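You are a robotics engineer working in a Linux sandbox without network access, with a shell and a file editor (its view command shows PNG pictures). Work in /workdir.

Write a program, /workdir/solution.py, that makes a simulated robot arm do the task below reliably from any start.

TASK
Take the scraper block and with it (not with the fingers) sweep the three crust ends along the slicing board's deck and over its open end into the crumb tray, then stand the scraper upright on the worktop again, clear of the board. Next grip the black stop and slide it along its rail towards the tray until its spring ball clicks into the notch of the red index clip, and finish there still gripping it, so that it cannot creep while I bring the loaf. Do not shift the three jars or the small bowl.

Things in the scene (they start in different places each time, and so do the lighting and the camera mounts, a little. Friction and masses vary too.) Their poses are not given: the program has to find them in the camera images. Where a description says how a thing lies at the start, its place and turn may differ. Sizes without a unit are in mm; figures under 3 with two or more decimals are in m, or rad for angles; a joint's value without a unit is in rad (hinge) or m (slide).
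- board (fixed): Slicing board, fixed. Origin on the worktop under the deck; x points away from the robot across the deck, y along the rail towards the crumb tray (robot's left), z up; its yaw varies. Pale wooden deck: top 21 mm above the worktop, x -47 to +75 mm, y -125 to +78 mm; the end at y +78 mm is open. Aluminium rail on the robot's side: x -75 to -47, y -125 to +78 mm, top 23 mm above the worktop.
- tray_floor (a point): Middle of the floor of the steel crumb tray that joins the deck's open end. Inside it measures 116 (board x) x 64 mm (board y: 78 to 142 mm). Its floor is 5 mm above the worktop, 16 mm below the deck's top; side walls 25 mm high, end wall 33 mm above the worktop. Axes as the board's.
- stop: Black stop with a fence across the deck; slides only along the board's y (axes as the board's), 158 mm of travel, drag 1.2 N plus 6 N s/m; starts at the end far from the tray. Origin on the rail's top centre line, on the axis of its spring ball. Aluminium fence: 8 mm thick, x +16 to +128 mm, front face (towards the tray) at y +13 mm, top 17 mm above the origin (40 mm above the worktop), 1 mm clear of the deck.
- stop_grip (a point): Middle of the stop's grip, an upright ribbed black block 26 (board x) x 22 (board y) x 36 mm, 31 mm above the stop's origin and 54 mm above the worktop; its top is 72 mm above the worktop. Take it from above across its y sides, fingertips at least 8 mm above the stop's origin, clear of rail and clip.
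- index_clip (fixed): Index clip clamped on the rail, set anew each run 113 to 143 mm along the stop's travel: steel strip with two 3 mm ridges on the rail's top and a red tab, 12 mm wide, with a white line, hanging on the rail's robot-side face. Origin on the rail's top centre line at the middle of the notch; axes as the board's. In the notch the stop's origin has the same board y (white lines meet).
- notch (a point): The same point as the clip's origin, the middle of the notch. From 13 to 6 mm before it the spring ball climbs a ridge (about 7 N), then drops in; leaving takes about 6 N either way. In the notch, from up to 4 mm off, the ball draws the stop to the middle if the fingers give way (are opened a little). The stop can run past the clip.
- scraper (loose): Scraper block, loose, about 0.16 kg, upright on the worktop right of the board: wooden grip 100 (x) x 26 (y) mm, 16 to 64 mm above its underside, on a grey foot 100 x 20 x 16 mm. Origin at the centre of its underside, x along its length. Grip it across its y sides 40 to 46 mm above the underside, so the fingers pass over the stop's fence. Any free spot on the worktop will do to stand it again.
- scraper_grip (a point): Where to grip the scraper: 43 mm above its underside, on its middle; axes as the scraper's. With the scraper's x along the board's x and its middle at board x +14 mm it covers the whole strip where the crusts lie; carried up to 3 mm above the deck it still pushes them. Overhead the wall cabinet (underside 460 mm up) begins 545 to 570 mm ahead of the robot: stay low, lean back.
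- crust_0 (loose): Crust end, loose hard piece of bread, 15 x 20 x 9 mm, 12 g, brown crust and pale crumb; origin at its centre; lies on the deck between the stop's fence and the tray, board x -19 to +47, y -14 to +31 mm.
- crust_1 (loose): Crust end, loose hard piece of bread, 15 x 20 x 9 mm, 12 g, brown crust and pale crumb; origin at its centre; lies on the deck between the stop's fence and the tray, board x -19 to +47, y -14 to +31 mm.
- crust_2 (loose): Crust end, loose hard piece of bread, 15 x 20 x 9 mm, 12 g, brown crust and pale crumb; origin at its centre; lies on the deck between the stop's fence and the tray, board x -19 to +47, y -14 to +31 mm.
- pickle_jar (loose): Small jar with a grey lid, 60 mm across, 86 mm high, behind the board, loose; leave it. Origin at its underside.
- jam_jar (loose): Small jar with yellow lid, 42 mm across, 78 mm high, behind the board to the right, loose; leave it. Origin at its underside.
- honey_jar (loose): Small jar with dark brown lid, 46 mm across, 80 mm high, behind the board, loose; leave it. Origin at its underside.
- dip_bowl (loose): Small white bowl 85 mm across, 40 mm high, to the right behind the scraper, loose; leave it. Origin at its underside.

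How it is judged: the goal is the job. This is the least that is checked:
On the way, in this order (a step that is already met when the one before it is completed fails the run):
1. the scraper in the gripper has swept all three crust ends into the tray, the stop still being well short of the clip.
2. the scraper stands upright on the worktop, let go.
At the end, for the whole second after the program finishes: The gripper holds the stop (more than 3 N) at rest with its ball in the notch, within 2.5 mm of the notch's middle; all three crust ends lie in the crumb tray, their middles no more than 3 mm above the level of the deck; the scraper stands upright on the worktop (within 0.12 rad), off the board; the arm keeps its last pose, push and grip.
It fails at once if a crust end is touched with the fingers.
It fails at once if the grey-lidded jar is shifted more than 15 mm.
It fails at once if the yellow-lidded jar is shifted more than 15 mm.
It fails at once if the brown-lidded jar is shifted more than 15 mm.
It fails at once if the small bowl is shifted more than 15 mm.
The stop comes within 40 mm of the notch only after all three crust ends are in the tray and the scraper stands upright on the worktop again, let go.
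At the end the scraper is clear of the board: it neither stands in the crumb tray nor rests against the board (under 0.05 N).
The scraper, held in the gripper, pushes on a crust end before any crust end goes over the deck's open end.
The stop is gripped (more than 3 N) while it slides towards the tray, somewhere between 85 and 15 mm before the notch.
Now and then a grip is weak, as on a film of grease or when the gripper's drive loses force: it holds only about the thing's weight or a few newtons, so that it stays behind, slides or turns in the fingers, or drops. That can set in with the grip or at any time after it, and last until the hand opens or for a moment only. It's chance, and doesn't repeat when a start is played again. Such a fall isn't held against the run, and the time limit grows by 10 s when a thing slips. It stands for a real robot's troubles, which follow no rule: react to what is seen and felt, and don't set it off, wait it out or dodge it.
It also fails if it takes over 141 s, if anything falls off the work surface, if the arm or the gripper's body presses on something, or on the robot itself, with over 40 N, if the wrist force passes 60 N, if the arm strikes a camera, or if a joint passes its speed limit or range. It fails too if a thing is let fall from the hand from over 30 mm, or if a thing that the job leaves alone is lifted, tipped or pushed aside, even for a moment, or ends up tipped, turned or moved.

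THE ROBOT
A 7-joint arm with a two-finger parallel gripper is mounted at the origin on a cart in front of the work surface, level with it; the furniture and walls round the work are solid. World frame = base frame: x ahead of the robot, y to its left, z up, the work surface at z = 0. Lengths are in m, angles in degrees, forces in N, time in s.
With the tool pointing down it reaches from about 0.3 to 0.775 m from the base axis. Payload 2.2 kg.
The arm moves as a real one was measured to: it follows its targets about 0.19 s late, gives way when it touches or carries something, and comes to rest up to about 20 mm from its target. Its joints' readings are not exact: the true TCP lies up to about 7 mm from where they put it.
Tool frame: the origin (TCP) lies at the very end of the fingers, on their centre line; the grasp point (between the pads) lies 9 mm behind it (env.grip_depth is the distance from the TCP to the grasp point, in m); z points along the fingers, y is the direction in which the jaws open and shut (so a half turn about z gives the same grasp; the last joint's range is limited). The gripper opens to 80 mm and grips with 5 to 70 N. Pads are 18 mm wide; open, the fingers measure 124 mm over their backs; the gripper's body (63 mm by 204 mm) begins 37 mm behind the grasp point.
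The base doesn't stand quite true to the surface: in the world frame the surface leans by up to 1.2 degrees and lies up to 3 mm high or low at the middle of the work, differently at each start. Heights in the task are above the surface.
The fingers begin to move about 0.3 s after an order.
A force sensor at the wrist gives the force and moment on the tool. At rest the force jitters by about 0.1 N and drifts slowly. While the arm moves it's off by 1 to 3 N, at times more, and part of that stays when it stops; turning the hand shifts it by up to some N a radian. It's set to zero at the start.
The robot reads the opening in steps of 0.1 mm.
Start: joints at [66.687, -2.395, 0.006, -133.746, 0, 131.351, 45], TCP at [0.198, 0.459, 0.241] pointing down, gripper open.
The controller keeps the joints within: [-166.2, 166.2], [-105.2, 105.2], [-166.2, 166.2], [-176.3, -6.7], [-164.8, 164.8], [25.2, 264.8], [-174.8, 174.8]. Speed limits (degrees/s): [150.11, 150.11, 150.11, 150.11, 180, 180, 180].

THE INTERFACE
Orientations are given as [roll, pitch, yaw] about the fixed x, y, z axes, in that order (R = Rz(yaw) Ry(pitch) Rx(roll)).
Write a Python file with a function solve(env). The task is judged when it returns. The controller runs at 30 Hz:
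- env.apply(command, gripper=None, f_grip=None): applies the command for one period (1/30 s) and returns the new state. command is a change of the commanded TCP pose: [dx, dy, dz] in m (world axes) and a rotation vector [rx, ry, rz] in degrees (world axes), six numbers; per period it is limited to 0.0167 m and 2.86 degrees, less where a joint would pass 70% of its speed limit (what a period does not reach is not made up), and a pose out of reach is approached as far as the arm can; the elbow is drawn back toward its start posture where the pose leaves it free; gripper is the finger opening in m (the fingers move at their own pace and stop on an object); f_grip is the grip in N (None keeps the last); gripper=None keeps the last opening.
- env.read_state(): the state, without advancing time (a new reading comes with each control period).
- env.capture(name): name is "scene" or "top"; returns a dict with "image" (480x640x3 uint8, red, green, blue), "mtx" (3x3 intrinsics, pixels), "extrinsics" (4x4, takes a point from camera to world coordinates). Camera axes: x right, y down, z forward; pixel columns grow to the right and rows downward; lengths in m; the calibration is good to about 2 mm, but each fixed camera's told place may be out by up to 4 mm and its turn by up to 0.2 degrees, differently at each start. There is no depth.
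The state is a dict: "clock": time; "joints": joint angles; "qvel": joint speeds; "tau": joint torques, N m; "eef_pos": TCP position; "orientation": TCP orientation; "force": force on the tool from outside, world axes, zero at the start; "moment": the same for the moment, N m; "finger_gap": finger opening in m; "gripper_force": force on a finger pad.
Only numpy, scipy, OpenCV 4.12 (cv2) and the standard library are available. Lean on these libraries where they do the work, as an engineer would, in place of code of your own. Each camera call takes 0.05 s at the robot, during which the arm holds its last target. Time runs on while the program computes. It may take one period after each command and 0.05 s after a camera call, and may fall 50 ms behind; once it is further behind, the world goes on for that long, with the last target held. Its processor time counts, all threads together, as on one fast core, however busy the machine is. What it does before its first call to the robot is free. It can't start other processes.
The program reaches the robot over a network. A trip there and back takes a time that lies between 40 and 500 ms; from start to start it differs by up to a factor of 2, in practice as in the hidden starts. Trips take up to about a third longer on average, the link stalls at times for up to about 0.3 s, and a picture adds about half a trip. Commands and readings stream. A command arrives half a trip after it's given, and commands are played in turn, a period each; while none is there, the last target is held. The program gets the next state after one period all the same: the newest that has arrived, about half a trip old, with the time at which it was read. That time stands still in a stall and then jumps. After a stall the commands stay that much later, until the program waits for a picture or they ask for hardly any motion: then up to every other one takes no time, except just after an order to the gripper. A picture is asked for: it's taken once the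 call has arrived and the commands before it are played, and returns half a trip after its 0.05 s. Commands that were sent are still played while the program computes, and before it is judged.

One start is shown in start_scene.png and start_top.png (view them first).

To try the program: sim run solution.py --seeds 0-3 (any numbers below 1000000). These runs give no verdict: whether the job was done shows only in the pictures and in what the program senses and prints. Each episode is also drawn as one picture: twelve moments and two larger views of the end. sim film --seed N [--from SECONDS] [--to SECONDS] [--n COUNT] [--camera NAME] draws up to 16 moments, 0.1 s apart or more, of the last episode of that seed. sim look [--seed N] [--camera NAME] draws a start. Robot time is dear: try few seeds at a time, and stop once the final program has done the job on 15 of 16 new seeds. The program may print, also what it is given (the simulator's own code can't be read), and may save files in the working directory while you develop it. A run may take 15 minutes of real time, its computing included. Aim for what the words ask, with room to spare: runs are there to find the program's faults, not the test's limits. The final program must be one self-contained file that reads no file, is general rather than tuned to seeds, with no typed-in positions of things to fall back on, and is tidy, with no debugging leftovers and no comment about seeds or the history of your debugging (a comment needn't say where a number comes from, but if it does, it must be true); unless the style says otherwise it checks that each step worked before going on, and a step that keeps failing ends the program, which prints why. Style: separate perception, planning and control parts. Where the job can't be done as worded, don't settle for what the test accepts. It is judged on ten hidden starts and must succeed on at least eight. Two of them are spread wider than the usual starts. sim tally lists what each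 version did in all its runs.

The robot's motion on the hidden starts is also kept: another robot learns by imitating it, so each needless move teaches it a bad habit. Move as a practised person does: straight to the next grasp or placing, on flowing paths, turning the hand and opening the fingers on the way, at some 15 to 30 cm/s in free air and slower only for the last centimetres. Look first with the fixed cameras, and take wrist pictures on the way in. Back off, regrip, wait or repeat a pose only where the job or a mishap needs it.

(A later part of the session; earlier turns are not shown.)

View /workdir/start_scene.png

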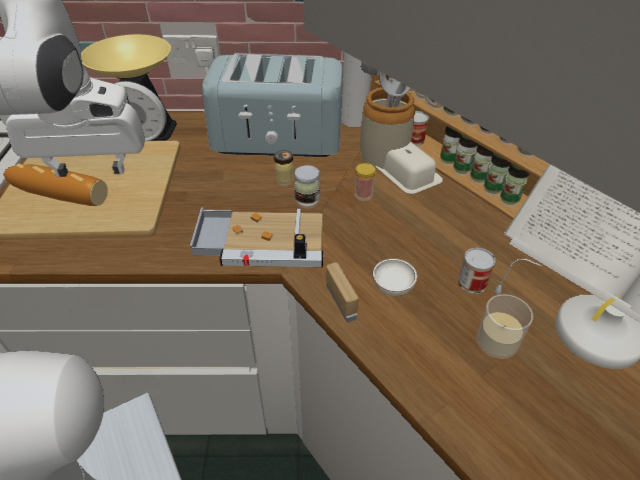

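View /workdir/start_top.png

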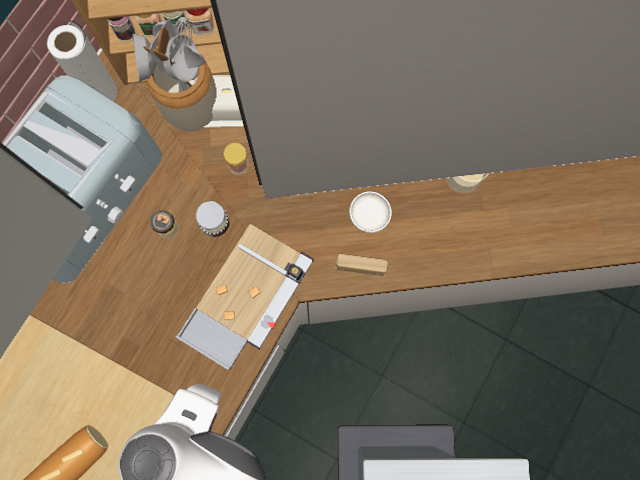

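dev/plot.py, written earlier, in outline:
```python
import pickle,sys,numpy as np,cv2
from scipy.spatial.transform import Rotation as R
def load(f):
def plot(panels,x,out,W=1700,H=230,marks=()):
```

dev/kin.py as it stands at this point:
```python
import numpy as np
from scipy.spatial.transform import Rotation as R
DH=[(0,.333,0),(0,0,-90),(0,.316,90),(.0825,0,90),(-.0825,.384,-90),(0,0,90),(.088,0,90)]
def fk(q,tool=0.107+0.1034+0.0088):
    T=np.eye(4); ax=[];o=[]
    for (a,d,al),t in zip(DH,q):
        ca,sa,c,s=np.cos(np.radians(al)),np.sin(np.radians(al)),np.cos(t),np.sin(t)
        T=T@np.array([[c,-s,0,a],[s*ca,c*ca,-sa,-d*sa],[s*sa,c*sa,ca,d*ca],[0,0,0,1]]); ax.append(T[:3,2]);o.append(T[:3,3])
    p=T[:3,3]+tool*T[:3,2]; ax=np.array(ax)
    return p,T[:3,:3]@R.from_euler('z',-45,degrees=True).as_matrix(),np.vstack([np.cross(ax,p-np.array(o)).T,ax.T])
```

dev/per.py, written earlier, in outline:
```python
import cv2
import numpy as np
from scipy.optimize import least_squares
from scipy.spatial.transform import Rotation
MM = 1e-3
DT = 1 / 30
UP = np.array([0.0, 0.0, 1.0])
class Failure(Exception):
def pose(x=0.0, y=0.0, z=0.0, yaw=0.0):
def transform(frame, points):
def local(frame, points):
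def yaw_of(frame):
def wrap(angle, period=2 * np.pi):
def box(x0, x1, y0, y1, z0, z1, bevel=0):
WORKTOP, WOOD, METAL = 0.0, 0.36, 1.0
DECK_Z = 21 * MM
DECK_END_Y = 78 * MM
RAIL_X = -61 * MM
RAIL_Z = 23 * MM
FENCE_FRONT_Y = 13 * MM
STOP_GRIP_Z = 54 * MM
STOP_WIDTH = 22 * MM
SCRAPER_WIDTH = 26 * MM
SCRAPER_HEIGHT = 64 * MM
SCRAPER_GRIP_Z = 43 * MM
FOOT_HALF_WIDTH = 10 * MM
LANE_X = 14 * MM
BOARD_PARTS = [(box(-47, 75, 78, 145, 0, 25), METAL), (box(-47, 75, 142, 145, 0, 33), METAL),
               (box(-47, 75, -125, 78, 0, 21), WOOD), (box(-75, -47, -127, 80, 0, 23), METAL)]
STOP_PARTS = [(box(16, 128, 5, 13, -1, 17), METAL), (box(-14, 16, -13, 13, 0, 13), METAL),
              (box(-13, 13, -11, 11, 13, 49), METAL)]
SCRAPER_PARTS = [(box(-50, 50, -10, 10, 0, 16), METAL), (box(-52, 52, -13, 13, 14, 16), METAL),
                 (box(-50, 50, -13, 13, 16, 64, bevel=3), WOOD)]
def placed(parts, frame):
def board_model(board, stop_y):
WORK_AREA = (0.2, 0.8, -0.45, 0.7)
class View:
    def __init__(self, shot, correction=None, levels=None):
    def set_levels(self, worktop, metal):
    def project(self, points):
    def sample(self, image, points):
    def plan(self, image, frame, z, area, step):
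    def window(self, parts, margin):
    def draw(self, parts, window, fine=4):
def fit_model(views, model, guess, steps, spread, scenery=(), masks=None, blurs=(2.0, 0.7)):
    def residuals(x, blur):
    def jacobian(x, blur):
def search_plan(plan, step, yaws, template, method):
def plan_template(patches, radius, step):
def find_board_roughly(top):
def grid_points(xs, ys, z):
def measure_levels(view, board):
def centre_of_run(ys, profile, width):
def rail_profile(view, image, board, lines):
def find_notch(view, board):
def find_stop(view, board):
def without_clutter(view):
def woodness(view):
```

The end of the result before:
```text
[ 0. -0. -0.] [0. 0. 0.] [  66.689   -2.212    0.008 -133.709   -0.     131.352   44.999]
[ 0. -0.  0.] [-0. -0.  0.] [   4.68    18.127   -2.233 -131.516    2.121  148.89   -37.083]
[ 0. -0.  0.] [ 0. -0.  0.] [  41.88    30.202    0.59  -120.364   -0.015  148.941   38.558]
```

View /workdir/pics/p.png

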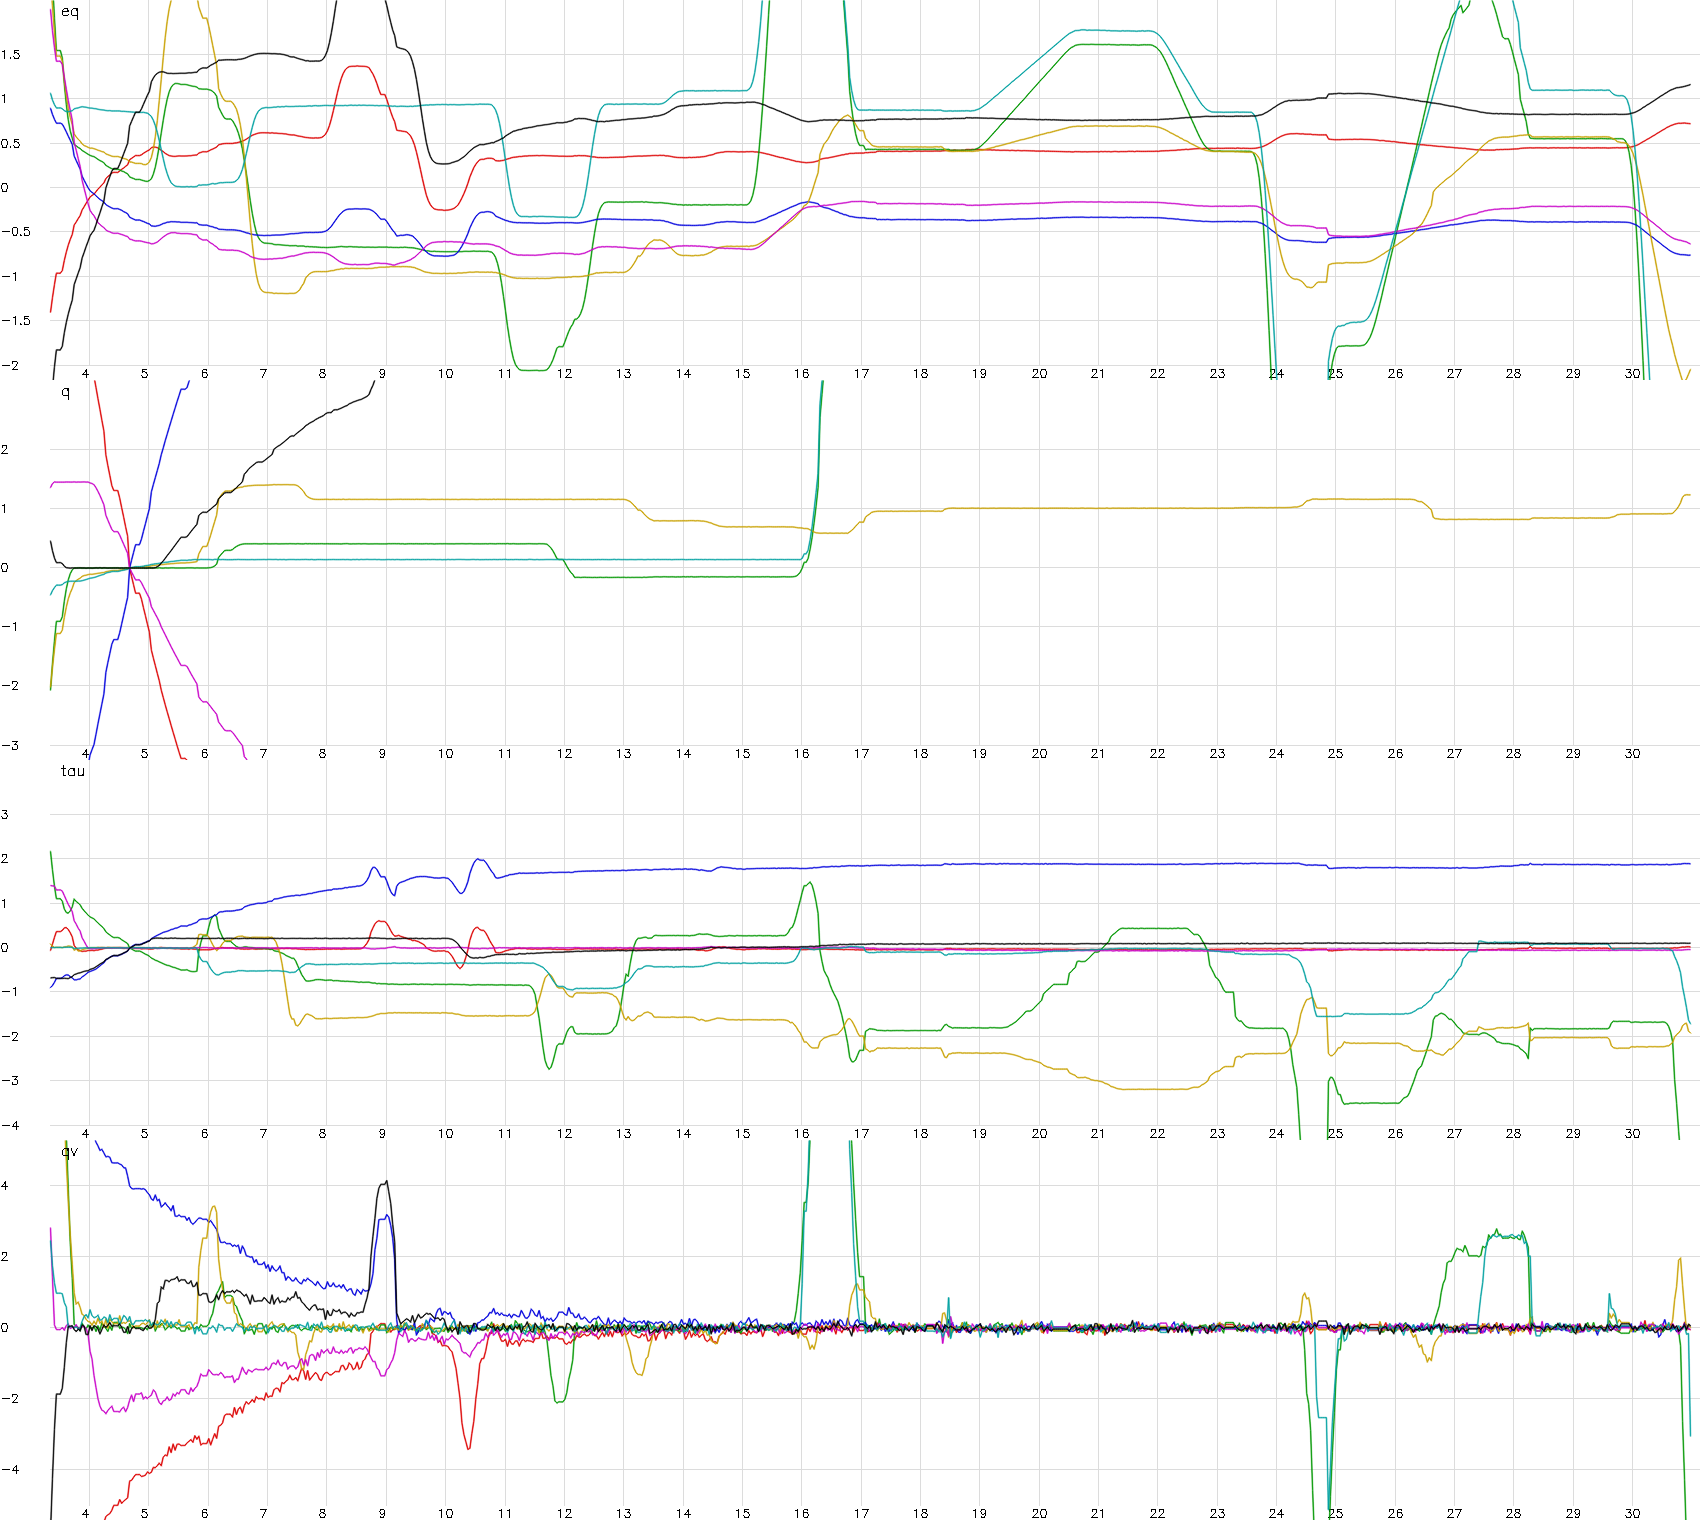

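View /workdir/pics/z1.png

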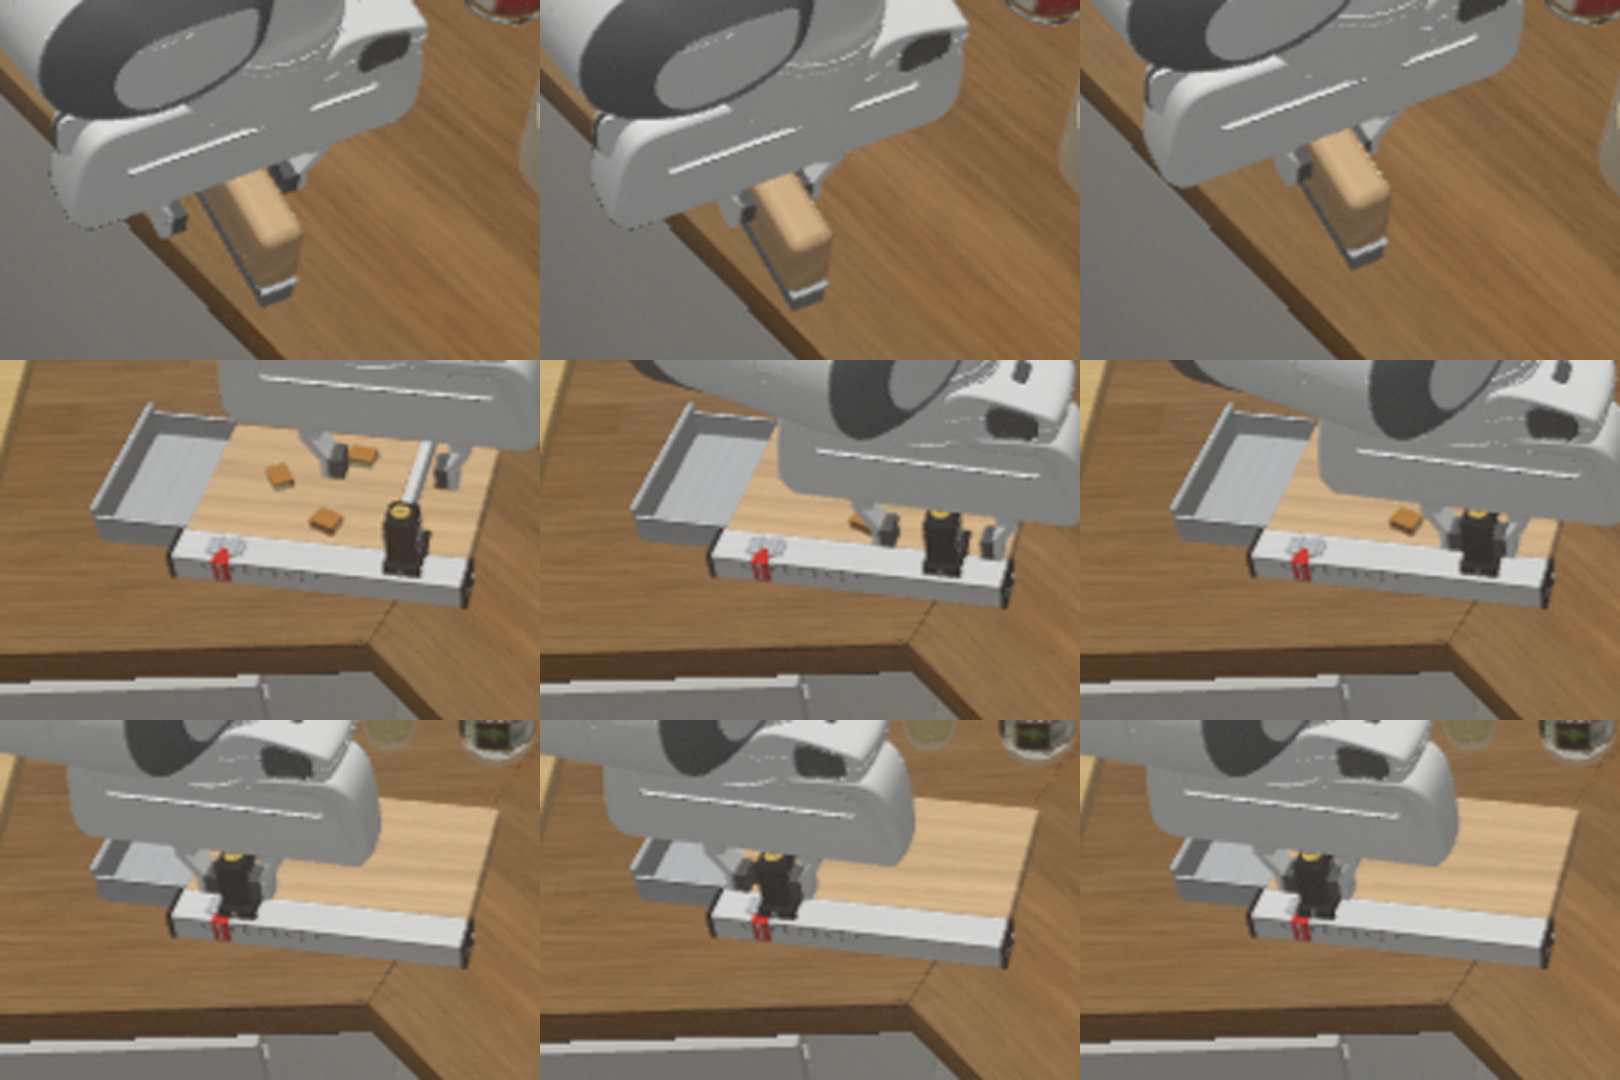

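```bash
cd /workdir/dev; cat > a2.py <<'E'
from plot import *; from kin import *
import sys
np.set_printoptions(precision=3,suppress=True,linewidth=170)
def frames(q):
    T=np.eye(4); o=[]
    for (a,d,al),t in zip(DH,q):
        ca,sa,c,s=np.cos(np.radians(al)),np.sin(np.radians(al)),np.cos(t),np.sin(t)
        T=T@np.array([[c,-s,0,a],[s*ca,c*ca,-sa,-d*sa],[s*sa,c*sa,ca,d*ca],[0,0,0,1]]); o.append(T)
    return o
def Yg(q):
    F=frames(q); Y=np.zeros((7,28)); g=np.array([0,0,9.81])
    for l in range(7):
        for j in range(l+1):
            z=F[j][:3,2]; w=np.cross(g,z)
            Y[j,4*l]=w@(F[l][:3,3]-F[j][:3,3]); Y[j,4*l+1:4*l+4]=w@F[l][:3,:3]
    return Y
Kq=np.diag([40,30,50,25,35,25,10.]); 
if __name__=="__main__":
  D=load(sys.argv[1]); q=np.radians(D['q']); n=len(q)
  still=[i for i in range(40,n-1) if np.abs(D['cmd'][i-30:i+1]).max()<1e-9 and np.abs(D['qv'][i]).max()<0.5]
  A=[];b=[]
  for i in still:
    J=fk(q[i])[2]; e=np.linalg.pinv(J)@np.r_[D['c'][i]-D['p'][i],np.radians(D['eo'][i])]
    Jf=fk(q[i],0.107)[2]; 
    A.append(np.c_[np.diag(e),Jf[:3].T@Jf[:3]@e,Jf[3:].T@Jf[3:]@e,Yg(q[i])][[1,3,5]]); b.append(D['tau'][i][[1,3,5]])
  A=np.vstack(A);b=np.concatenate(b); x=np.linalg.lstsq(A,b,rcond=1e-6)[0]; print(x[:9],np.std(A@x-b))
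  tc=[]
  for i in range(n):
    J=fk(q[i])[2]; e=np.linalg.pinv(J)@np.r_[D['c'][i]-D['p'][i],np.radians(D['eo'][i])]
    Jf=fk(q[i],0.107)[2]; tc.append((Kq+Jf.T@np.diag([400]*3+[15]*3)@Jf)@e)
  tc=np.array(tc); Y=np.array([Yg(a) for a in q])
  A=Y[still][:,[1,3,5]].reshape(-1,28); b=(D['tau']-tc)[still][:,[1,3,5]].ravel(); th=np.linalg.lstsq(A,b,rcond=1e-4)[0]; print(np.std(A@th-b))
  ext=np.array([fk(q[i])[2][:3].T@D['F'][i] for i in range(n)])
  fr=D['tau']-Y@th; t=np.arange(n)/30
  plot([(f"j{j+1}: tau-g, +ext, qv/5",np.c_[fr[:,j],(fr+ext)[:,j],np.clip(D['qv'][:,j]/5,-2,2)],-2.5,2.5) for j in range(7)],t,"../pics/p.png")
E
python3 a2.py ../data/r664c7d1e.pkl
```

View /workdir/pics/p.png

```text
[  0.     32.762   0.     24.304   0.     24.649   0.    385.459   0.707] 0.014398233040686482
0.022181758577365613
```

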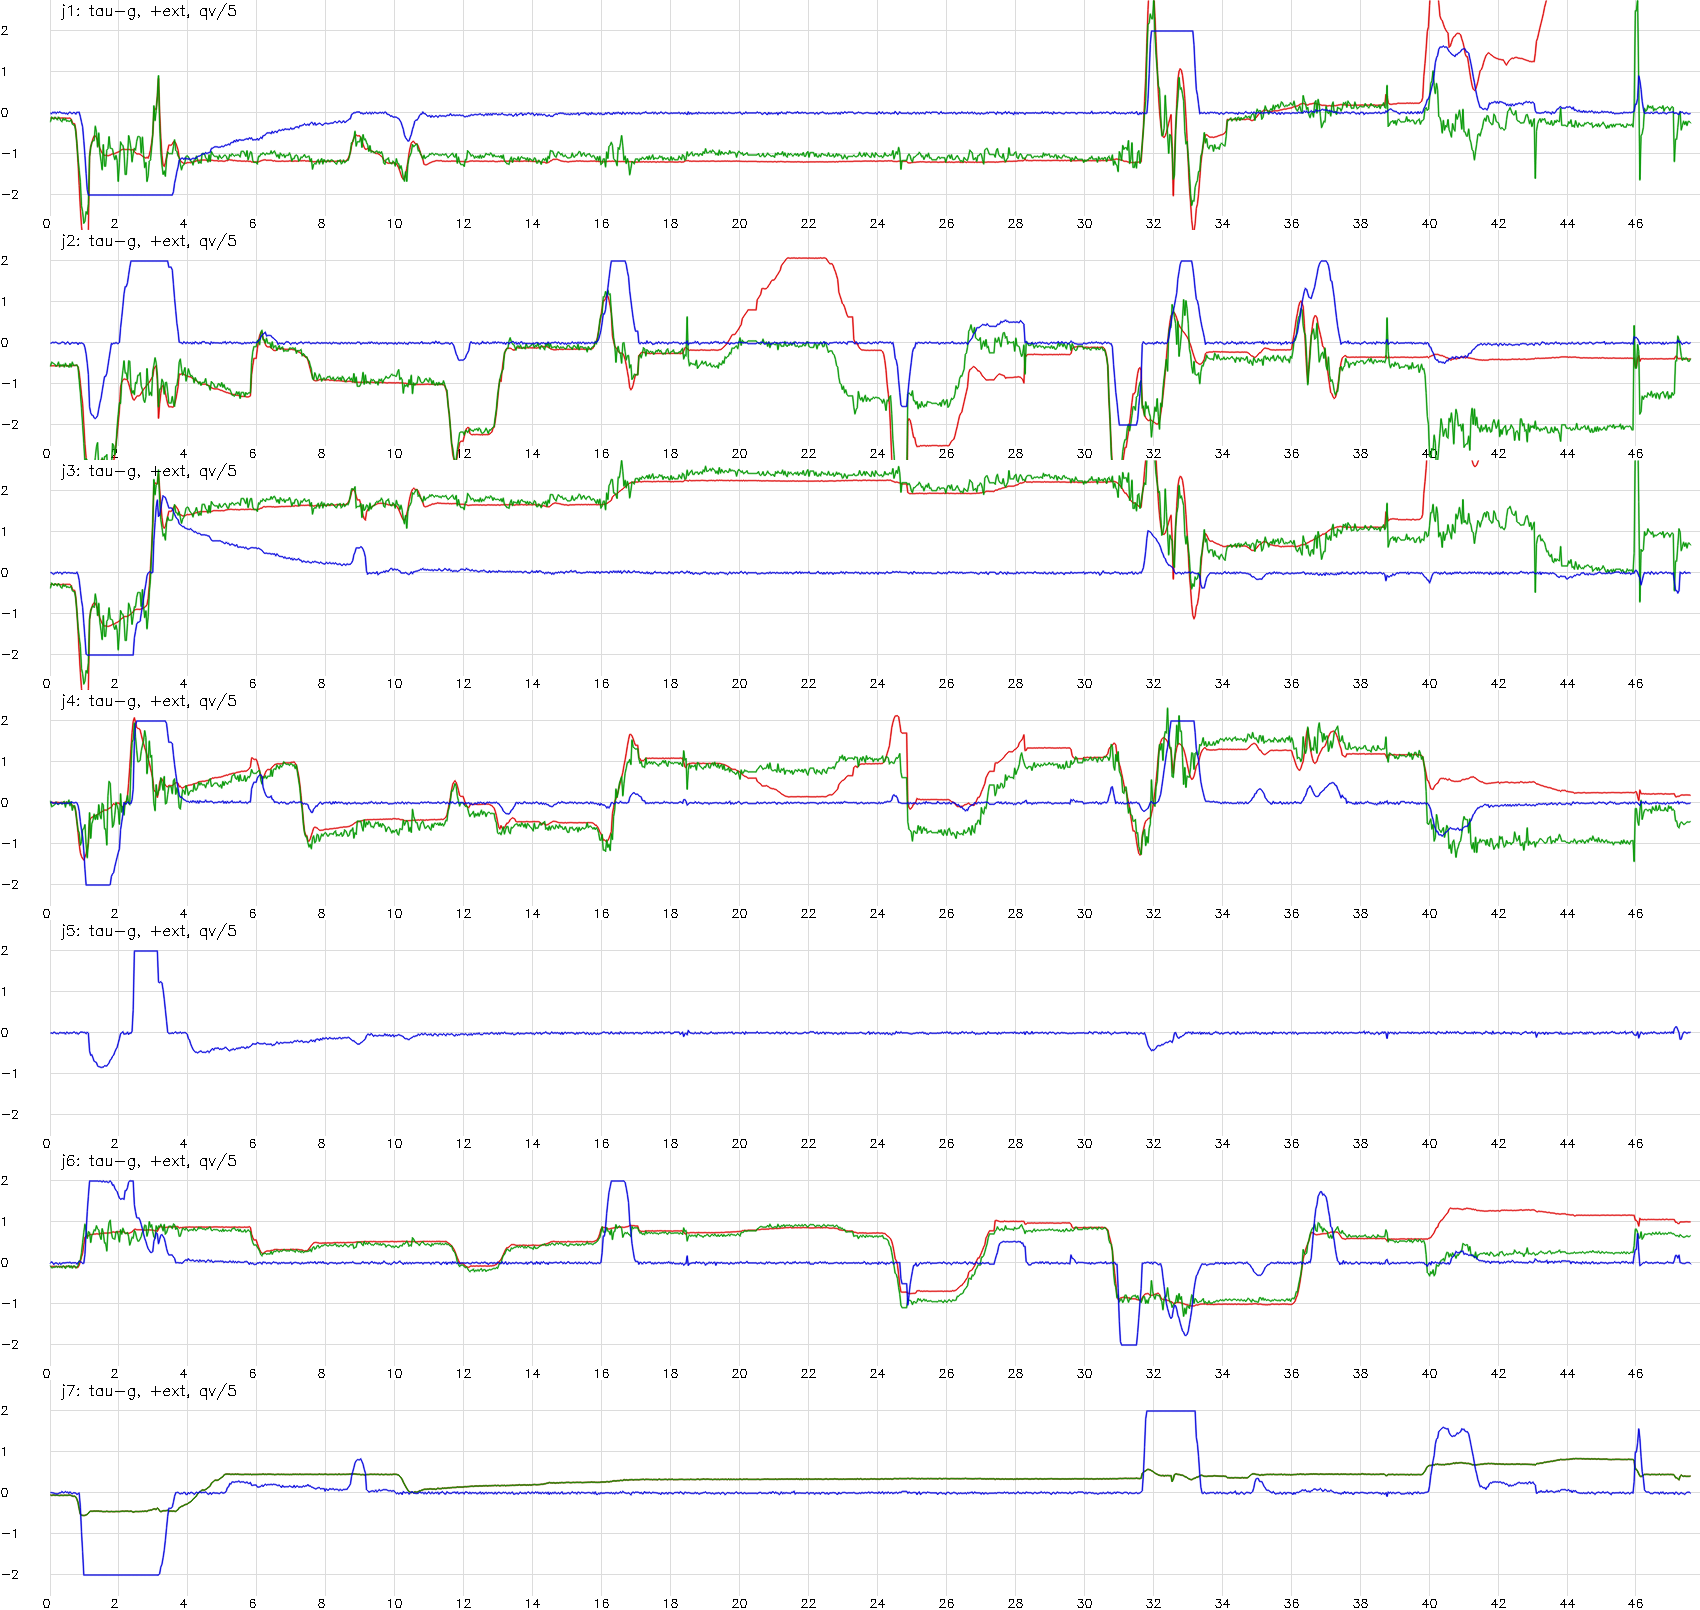

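```bash
cd /workdir/dev; cat > a3.py <<'E'
from plot import *; from kin import *; from per import *
np.set_printoptions(precision=2,suppress=True,linewidth=170)
D=load("../data/r664c7d1e.pkl"); B=pose(0.48489448,0.41729724,0,0.85004291)
P=local(B,D['p'])*1e3; C=local(B,D['c'])*1e3; F=D['F']@B[:3,:3]; M=D['M']@B[:3,:3]
for i in list(range(1150,1330,4))+list(range(1350,len(P),5)): print(i,round(D['t'][i],2),P[i],C[i],F[i],M[i],D['gap'][i])
S=D['L']['shots']; v=View(S[1]); v.set_levels(*measure_levels(v,B))
p=fit_model([v],lambda p:board_model(pose(p[0],p[1],0,p[2]),p[3]),[*B[:2,3],yaw_of(B),-0.09],[MM,MM,0.01,MM],[.02,.02,.1,.02]); Bs=pose(p[0],p[1],0,p[2])
for s in S:
    if s['name']=='scene': v=View(s); print(s['row'],find_stop(v,Bs),find_notch(v,Bs),local(B,s['state']['eef_pos'])*1e3)
E
python3 a3.py
```

```text
1150 44.48 [-64.39 -85.54  48.47] [-59.06 -87.04  48.95] [ 0.24 -0.08  0.08] [-0.03 -0.02 -0.  ] 0.060046999999999996
1154 44.62 [-64.39 -85.54  48.46] [-59.06 -87.04  48.95] [ 0.02 -0.1   0.19] [-0.03 -0.01 -0.  ] 0.052299
1158 44.76 [-64.39 -85.52  48.45] [-59.06 -87.04  48.95] [ 0.16 -0.06  0.05] [-0.03 -0.03  0.02] 0.039335999999999996
1162 44.91 [-64.4  -85.71  48.51] [-59.06 -87.04  48.95] [ 1.   -0.89 -0.45] [-0.23 -0.11  0.03] 0.024287
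1166 45.03 [-64.42 -86.07  48.48] [-59.06 -87.04  48.95] [-0.54 -0.6   0.58] [-0.31  0.11  0.31] 0.021903
1170 45.17 [-64.42 -86.07  48.46] [-59.06 -87.04  48.95] [-0.67 -0.51  0.44] [-0.25  0.11  0.31] 0.021903
1174 46.06 [-64.41 -86.05  48.48] [-59.06 -87.02  48.95] [-0.65 -0.55  0.67] [-0.25  0.11  0.28] 0.021903
1178 46.09 [-64.43 -86.08  48.47] [-59.06 -85.44  48.95] [-0.69 -0.58  0.63] [-0.24  0.12  0.3 ] 0.021903
1182 46.21 [-64.44 -86.06  48.45] [-59.06 -78.69  48.95] [-0.53 -0.53  0.64] [-0.23  0.11  0.29] 0.021903
1186 46.45 [-64.41 -86.05  48.48] [-59.06 -68.37  48.95] [-0.72 -0.51  0.68] [-0.24  0.11  0.29] 0.021903
1190 46.52 [-64.42 -86.06  48.48] [-59.06 -57.7   48.95] [-0.68 -0.52  0.55] [-0.24  0.13  0.3 ] 0.021903
1194 46.65 [-64.41 -86.08  48.47] [-59.06 -47.04  48.95] [-0.77 -0.75  0.74] [-0.28  0.12  0.28] 0.021903
1198 46.83 [-64.28 -85.52  48.44] [-59.06 -36.37  48.95] [-6.38 -1.42  5.14] [-0.37  1.32  0.25] 0.021903
1202 46.94 [-64.22 -83.91  48.46] [-59.06 -25.7   48.95] [-7.85 -2.01  7.09] [-0.4   1.67  0.25] 0.021903
1206 47.09 [-64.27 -75.9   48.49] [-59.06 -15.04  48.95] [-8.09 -1.69  8.32] [-0.43  1.59  0.26] 0.021903
1210 47.22 [-64.3  -65.72  48.53] [-59.06  -4.38  48.95] [-7.5  -2.38  5.78] [-0.43  1.49  0.27] 0.021903
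1214 47.32 [-64.31 -56.4   48.6 ] [-59.06   5.33  48.95] [-7.65 -2.15  6.26] [-0.41  1.41  0.28] 0.021903
1218 47.5 [-64.33 -41.95  48.69] [-59.06  10.99  48.95] [-7.92 -1.89  6.12] [-0.39  1.22  0.28] 0.021903
1222 47.6 [-64.31 -34.51  48.74] [-59.06  13.12  48.95] [-8.14 -2.29  6.29] [-0.4   1.23  0.3 ] 0.021903
1226 47.73 [-64.31 -24.57  48.78] [-59.06  14.72  48.95] [-7.74 -1.73  6.36] [-0.37  1.22  0.3 ] 0.021903
1230 47.92 [-64.29 -10.16  48.88] [-59.06  16.32  48.95] [-6.98 -2.41  6.98] [-0.31  1.26  0.29] 0.021903
1234 48.0 [-64.3   -3.75  48.91] [-59.06  17.92  48.95] [-7.52 -1.53  6.83] [-0.25  1.19  0.3 ] 0.021903
1238 48.13 [-64.28   4.39  48.98] [-59.06  19.52  48.95] [-7.75 -1.5   6.45] [-0.15  1.13  0.26] 0.021903
1242 48.27 [-64.26   8.35  49.01] [-59.06  21.12  48.95] [-7.55 -1.21  6.48] [-0.12  1.1   0.25] 0.021903
1246 48.36 [-64.29   9.29  49.  ] [-59.06  22.72  48.95] [-7.4  -1.56  6.51] [-0.11  1.07  0.27] 0.021903
1250 48.49 [-64.27  10.01  49.01] [-59.06  24.32  48.95] [-7.29 -1.62  6.48] [-0.12  1.08  0.28] 0.021903
1254 48.72 [-64.27  12.21  49.03] [-59.06  25.92  48.95] [-7.34 -1.99  6.51] [-0.11  1.09  0.27] 0.021903
1258 48.86 [-64.27  14.02  49.05] [-59.06  27.52  48.95] [-7.6  -1.72  6.52] [-0.09  1.09  0.27] 0.021903
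1262 48.98 [-64.29  15.7   49.01] [-59.06  29.12  48.95] [-7.26 -2.02  6.38] [-0.12  1.09  0.27] 0.021903
1266 49.1 [-64.28  17.16  49.05] [-59.06  30.72  48.95] [-7.56 -1.82  6.38] [-0.1   1.12  0.26] 0.021903
1270 49.23 [-64.26  18.51  49.07] [-59.06  32.32  48.95] [-7.36 -1.14  6.47] [-0.1   1.11  0.26] 0.021903
1274 49.32 [-64.25  19.33  49.08] [-59.06  33.92  48.95] [-7.14 -1.56  6.85] [-0.11  1.1   0.27] 0.021903
1278 49.45 [-64.27  20.76  49.07] [-59.06  35.52  48.95] [-7.43 -1.81  6.99] [-0.14  1.14  0.25] 0.021903
1282 49.51 [-64.28  21.45  49.07] [-59.06  37.12  48.95] [-7.76 -1.8   6.44] [-0.12  1.12  0.26] 0.021903
1286 49.64 [-64.27  23.2   49.08] [-59.06  38.72  48.95] [-7.43 -1.62  6.31] [-0.13  1.13  0.25] 0.021903
1290 49.91 [-64.27  26.57  49.11] [-59.06  40.32  48.95] [-7.33 -1.81  6.35] [-0.09  1.13  0.25] 0.021903
1294 50.03 [-64.28  27.33  49.11] [-59.06  41.92  48.95] [-7.43 -2.89  6.43] [-0.29  1.11  0.27] 0.021903
1298 50.17 [-64.25  27.38  49.14] [-59.06  43.52  48.95] [-7.3  -3.51  6.43] [-0.49  1.11  0.3 ] 0.021903
1302 50.31 [-64.27  27.4   49.12] [-59.06  44.89  48.95] [-7.43 -4.58  6.39] [-0.67  1.13  0.33] 0.021903
1306 50.43 [-64.25  27.47  49.13] [-59.06  45.5   48.95] [-7.45 -5.19  6.32] [-0.82  1.12  0.35] 0.021903
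1310 50.57 [-64.25  27.55  49.12] [-59.06  45.56  48.95] [-7.25 -6.07  6.32] [-0.98  1.12  0.38] 0.021903
1314 50.72 [-64.22  27.62  49.12] [-59.06  45.56  48.95] [-7.54 -6.17  6.95] [-0.92  1.17  0.4 ] 0.021903
1318 50.73 [-64.25  27.65  49.12] [-59.06  45.56  48.95] [-7.24 -6.91  6.06] [-1.14  1.09  0.4 ] 0.021903
1322 50.84 [-64.25  27.7   49.12] [-59.06  45.56  48.95] [-7.44 -7.41  6.25] [-1.16  1.11  0.42] 0.021903
1326 51.11 [-64.21  27.76  49.15] [-59.06  45.56  48.95] [-7.24 -8.21  6.19] [-1.25  1.1   0.43] 0.021903
1350 51.88 [-64.22  27.77  49.13] [-59.06  45.56  48.95] [-7.23 -8.11  6.18] [-1.15  1.1   0.41] 0.021903
1355 52.04 [-64.23  27.77  49.13] [-59.06  45.56  48.95] [-7.31 -8.14  6.05] [-1.14  1.11  0.42] 0.021903
1360 53.71 [-64.23  27.75  49.12] [-59.06  45.56  48.95] [-7.41 -8.08  6.05] [-1.09  1.1   0.4 ] 0.021903
1365 53.78 [-64.22  27.77  49.15] [-59.06  45.56  48.95] [-7.3  -8.1   6.07] [-1.1   1.1   0.41] 0.021903
1370 53.94 [-64.25  27.77  49.12] [-59.06  45.56  48.95] [-7.35 -8.21  6.12] [-1.11  1.09  0.41] 0.021903
1375 54.22 [-64.23  27.77  49.13] [-59.06  45.56  48.95] [-7.23 -8.15  6.04] [-1.1   1.09  0.4 ] 0.021903
1380 54.33 [-64.19  27.84  49.08] [-59.06  45.56  48.95] [-1.64 -3.8   0.64] [-0.58  0.35 -0.  ] 0.022647999999999998
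1385 54.48 [-63.51  31.35  48.96] [-59.06  45.56  48.95] [-4.08 -6.67  3.27] [-1.48  0.92  0.03] 0.029501999999999997
1390 54.71 [-63.47  31.64  48.98] [-59.06  45.56  48.95] [-3.22 -5.86  2.74] [-1.29  0.73  0.05] 0.030097999999999996
1395 55.5 [-63.45  31.61  48.98] [-59.06  45.56  48.95] [-3.24 -6.12  2.8 ] [-1.29  0.74  0.03] 0.030097999999999996
1400 55.74 [-63.46  31.61  48.98] [-59.06  45.56  48.95] [-3.1  -5.99  2.93] [-1.3   0.73  0.03] 0.030097999999999996
1405 55.89 [-63.46  31.63  48.98] [-59.06  45.56  48.95] [-3.23 -6.02  2.94] [-1.3   0.73  0.04] 0.030097999999999996
1410 56.08 [-63.44  31.64  49.  ] [-59.06  45.56  48.95] [-3.16 -6.03  2.91] [-1.29  0.73  0.03] 0.030097999999999996
1415 56.21 [-63.44  30.97  49.03] [-59.06  45.56  48.95] [-2.78 -8.59  1.14] [-1.85  0.59  0.09] 0.027863
1420 56.38 [-63.49  28.9   49.  ] [-59.06  45.56  48.95] [-2.84 -7.78  1.07] [-1.56  0.58  0.36] 0.021903
1425 56.58 [-63.47  28.92  49.01] [-59.06  45.56  48.95] [-2.81 -7.67  1.1 ] [-1.57  0.58  0.35] 0.021903
0 -0.08960181226686606 0.040999693009842506 [-157.99  243.32  239.91]
518 -0.06020687055702241 0.04101246253215068 [-283.06 -293.81   35.55]
563 -0.06100143751098784 0.04101405375449803 [-282.8  -294.17   35.72]
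761 -0.08986408838862607 0.04101044308456115 [-275.38 -301.34   66.17]
1024 -0.0896168602893239 0.04100546041851704 [-62.68 -84.56 107.84]
1128 -0.0896017967896284 0.040993689524027856 [-64.42 -85.54  48.46]
1173 -0.08785213303791096 0.04101139491451282 [-64.41 -86.08  48.5 ]
1356 0.02779229469279349 0.0409972016787795 [-64.23  27.75  49.14]
1392 0.02779187848101371 0.040974853942618156 [-63.46  31.6   48.99]
1428 0.029108846016510207 0.040999779834057365 [-63.48  28.93  49.01]
```

```bash
cd /workdir/dev; cat > a4.py <<'E'
from a2 import *
def simik(D,rate,L=None):
    q0=np.radians([66.687,-2.395,0.006,-133.746,0,131.351,45]); q=q0.copy(); out=[]
    p,Rm,_=fk(q); 
    for c in D['cmd']:
        p=p+c[:3]; Rm=R.from_rotvec(c[3:],degrees=True).as_matrix()@Rm
        J=fk(q)[2]; q=q+(np.eye(7)-np.linalg.pinv(J)@J)@(q0-q)*rate
        for _ in range(2):
            pp,RR,J=fk(q); q=q+np.linalg.pinv(J)@np.r_[p-pp,R.from_matrix(Rm@RR.T).as_rotvec()]
        out.append(q)
    return np.array(out)
if __name__=="__main__":
    D=load(sys.argv[1]); t=np.arange(len(D['q']))/30
    print(fk(np.radians([66.687,-2.395,0.006,-133.746,0,131.351,45]))[0],D['L']['s0']['eef_pos'])
    P=[]
    for r in (0.012,0.02):
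        qd=np.degrees(simik(D,r)); qd=np.vstack([qd[:1].repeat(22,0),qd[:-22]])
        P+=[(f"{r} j1,3,5,7",(qd-D['q'])[:,::2],-4,4),(f"{r} j2,4,6",(qd-D['q'])[:,1::2],-4,4)]
    P.append(("q",D['q'][:,[0,2,4]]))
    plot(P,t,"../pics/p.png",H=300)
E
python3 a4.py ../data/r664c7d1e.pkl
```

View /workdir/pics/p.png

```text
[0.198 0.459 0.241] [0.198 0.459 0.24 ]
```

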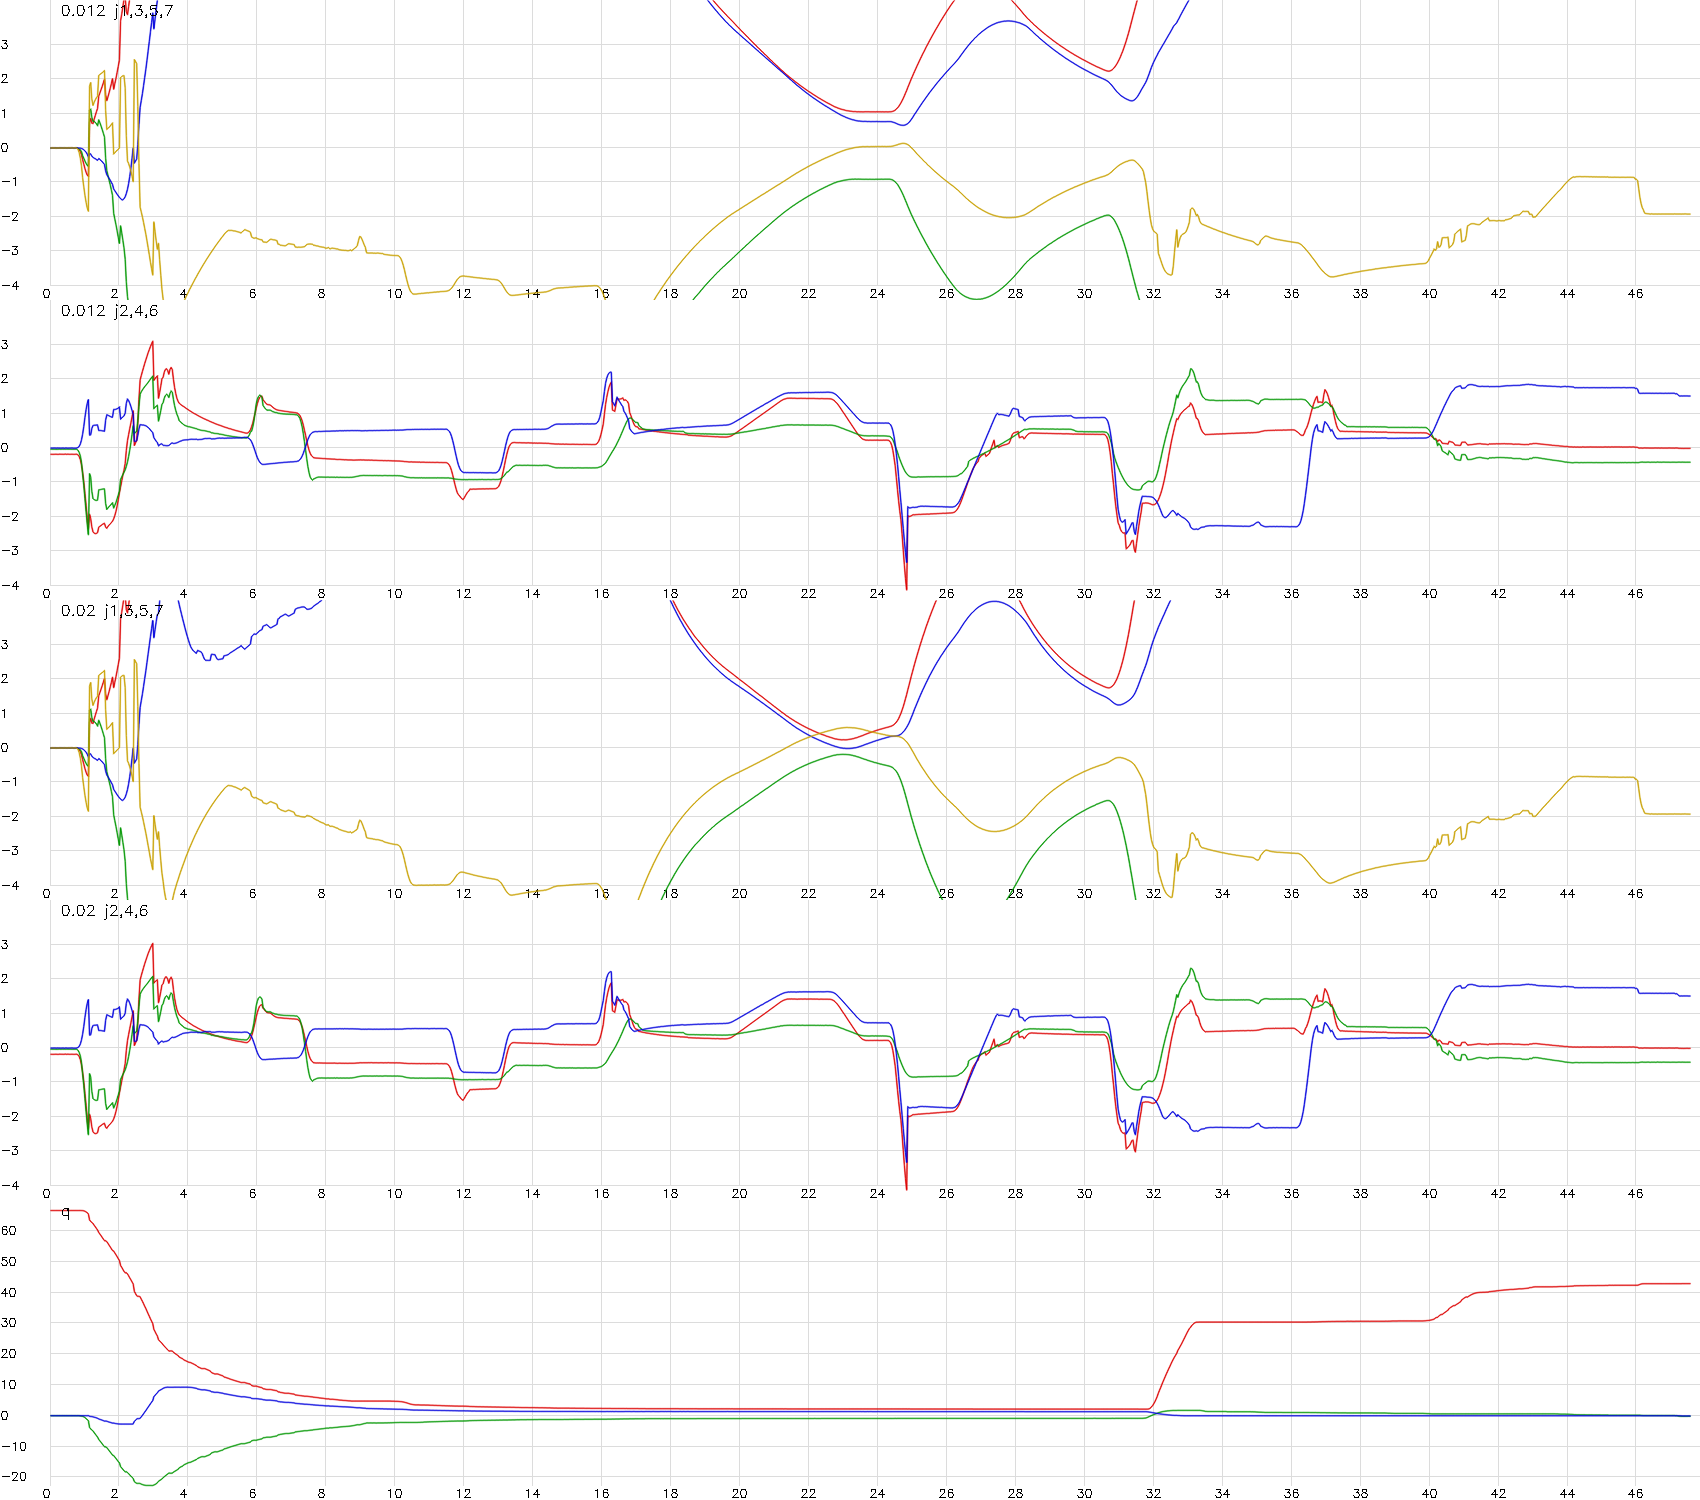

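```bash
cd /workdir/dev; cat > a4.py <<'E'
from a2 import *
def simik(D,rate,w=(0,0,1,0,0,0,0),lam=0):
    q0=np.radians([66.687,-2.395,0.006,-133.746,0,131.351,45]); q=q0.copy(); out=[]
    p,Rm,_=fk(q); 
    for c in D['cmd']:
        p=p+c[:3]; Rm=R.from_rotvec(c[3:],degrees=True).as_matrix()@Rm
        J=fk(q)[2]; q=q+(np.eye(7)-np.linalg.pinv(J)@J)@((q0-q)*w)*rate
        for _ in range(2):
            pp,RR,J=fk(q); q=q+np.linalg.pinv(J)@np.r_[p-pp,R.from_matrix(Rm@RR.T).as_rotvec()]
        out.append(q)
    return np.array(out)
if __name__=="__main__":
    D=load(sys.argv[1]); t=np.arange(len(D['q']))/30
    P=[]
    for r in (0.02,0.033,0.05):
        qd=np.degrees(simik(D,r)); qd=np.vstack([qd[:1].repeat(24,0),qd[:-24]])
        P+=[(f"{r} j1,3,5,7",(qd-D['q'])[:,::2],-6,6)]
    plot(P,t,"../pics/p.png",H=300)
E
python3 a4.py ../data/r664c7d1e.pkl
```

View /workdir/pics/p.png

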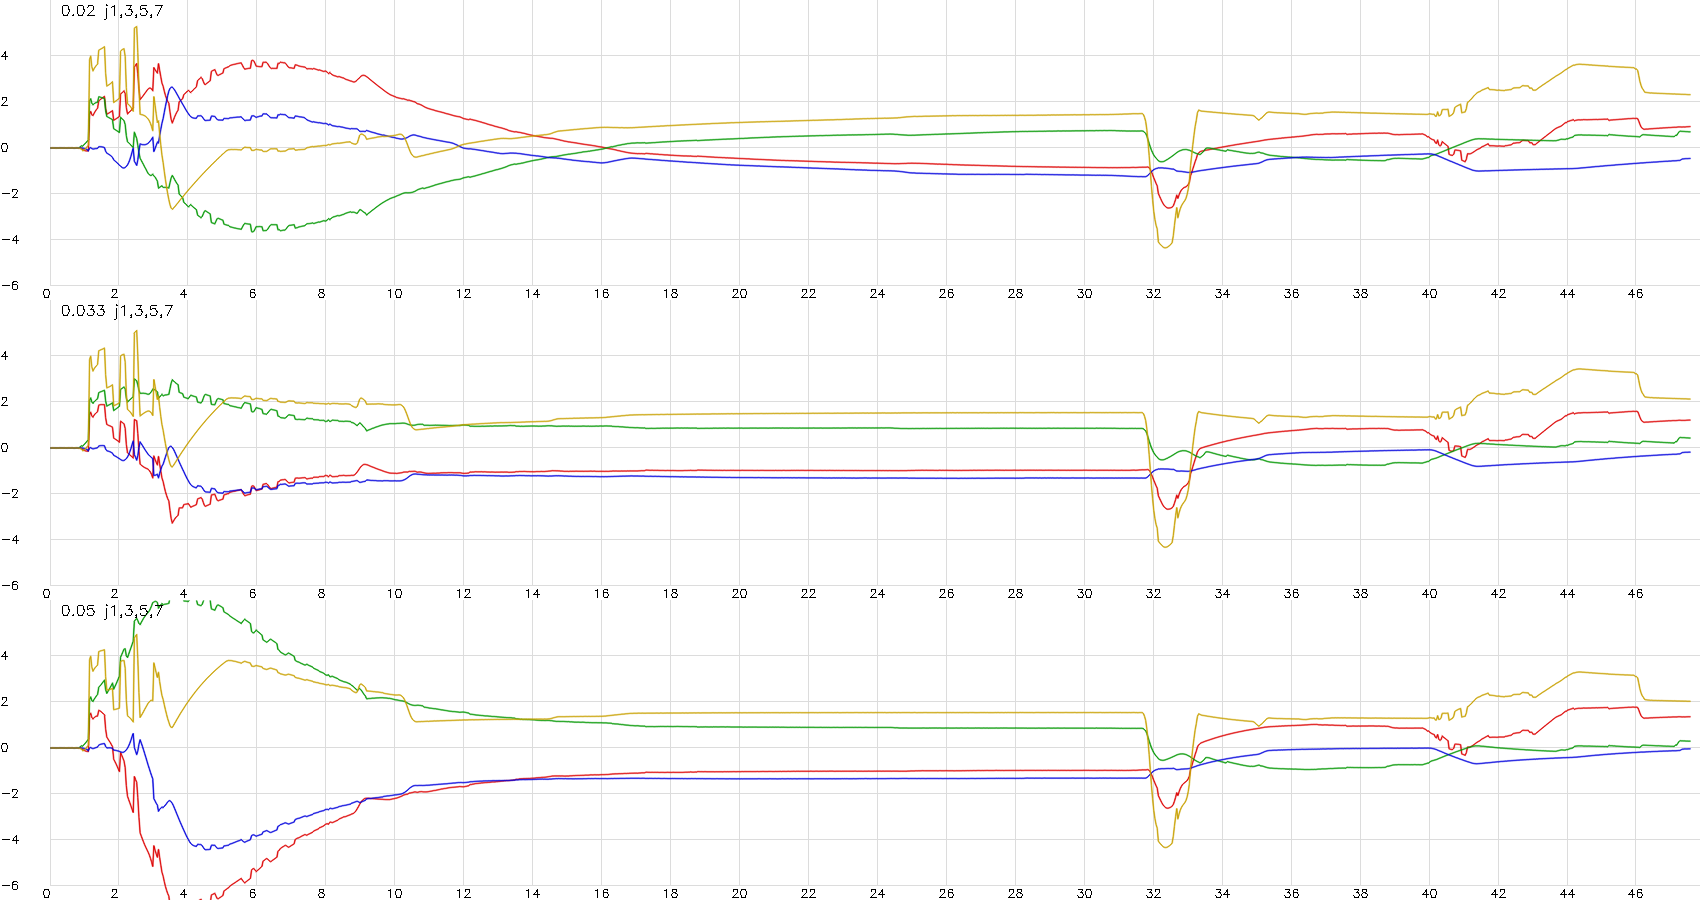

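```bash
cd /workdir/dev; cat > a5.py <<'E'
from a4 import *
from scipy.ndimage import uniform_filter1d
Ds=[load(f) for f in sys.argv[1:]]; A=[];b=[]
for D in Ds:
    q=D['qr']=np.radians(D['q']); n=len(q); qd=simik(D,1/30); D['Y']=Y=np.array([Yg(a) for a in q])
    still=[i for i in range(30,n-1) if np.abs(qd[i-26:i+1]-qd[i]).max()<0.002 and np.abs(D['qv'][i]).max()<0.5]
    for i in still:
        Jf=fk(q[i],0.107)[2]; tc=(Kq+Jf.T@np.diag([400]*3+[15]*3)@Jf)@(qd[i]-q[i]); A.append(Y[i]); b.append(D['tau'][i]-tc)
A=np.array(A);b=np.array(b); th=np.linalg.lstsq(A.reshape(-1,28),b.ravel(),rcond=1e-4)[0]; print(len(A),"res",(A@th-b).mean(0),(A@th-b).std(0))
for D in Ds:
    q=D['qr']; ext=np.array([fk(q[i])[2].T@np.r_[D['F'][i],0,0,0] for i in range(len(q))]); fr=D['tau']-D['Y']@th+ext
    v=D['qv']; acc=np.gradient(uniform_filter1d(v,5,axis=0),axis=0)*30
    ok=(np.abs(acc[:,:4]).max(1)<25)&(np.linalg.norm(D['M'],axis=1)<0.2)
    print("+",np.array([np.median(fr[ok&(v[:,j]>0.6),j]) for j in range(7)]),"-",np.array([np.median(fr[ok&(v[:,j]<-0.6),j]) for j in range(7)]))
    print("  n",[int((ok&(v[:,j]>0.6)).sum()) for j in range(7)],[int((ok&(v[:,j]<-0.6)).sum()) for j in range(7)])
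plot([(f"j{j+1}: fr, qv/5",np.c_[fr[:,j],np.clip(v[:,j]/5,-2,2)],-2.5,2.5) for j in range(7)],np.arange(len(q))/30,"../pics/p.png")
E
python3 a5.py ../data/r664c7d1e.pkl
```

```text
280 res [ 0.367  0.     0.004  0.     0.001 -0.     0.063] [0.054 0.044 0.056 0.044 0.027 0.018 0.006]
+ [-0.251 -0.326  0.821  1.422  0.644  0.815  0.456] - [-1.067 -2.547 -0.864 -0.458 -0.746 -0.868 -0.451]
  n [8, 134, 171, 96, 7, 98, 113] [206, 52, 42, 44, 180, 33, 37]
```

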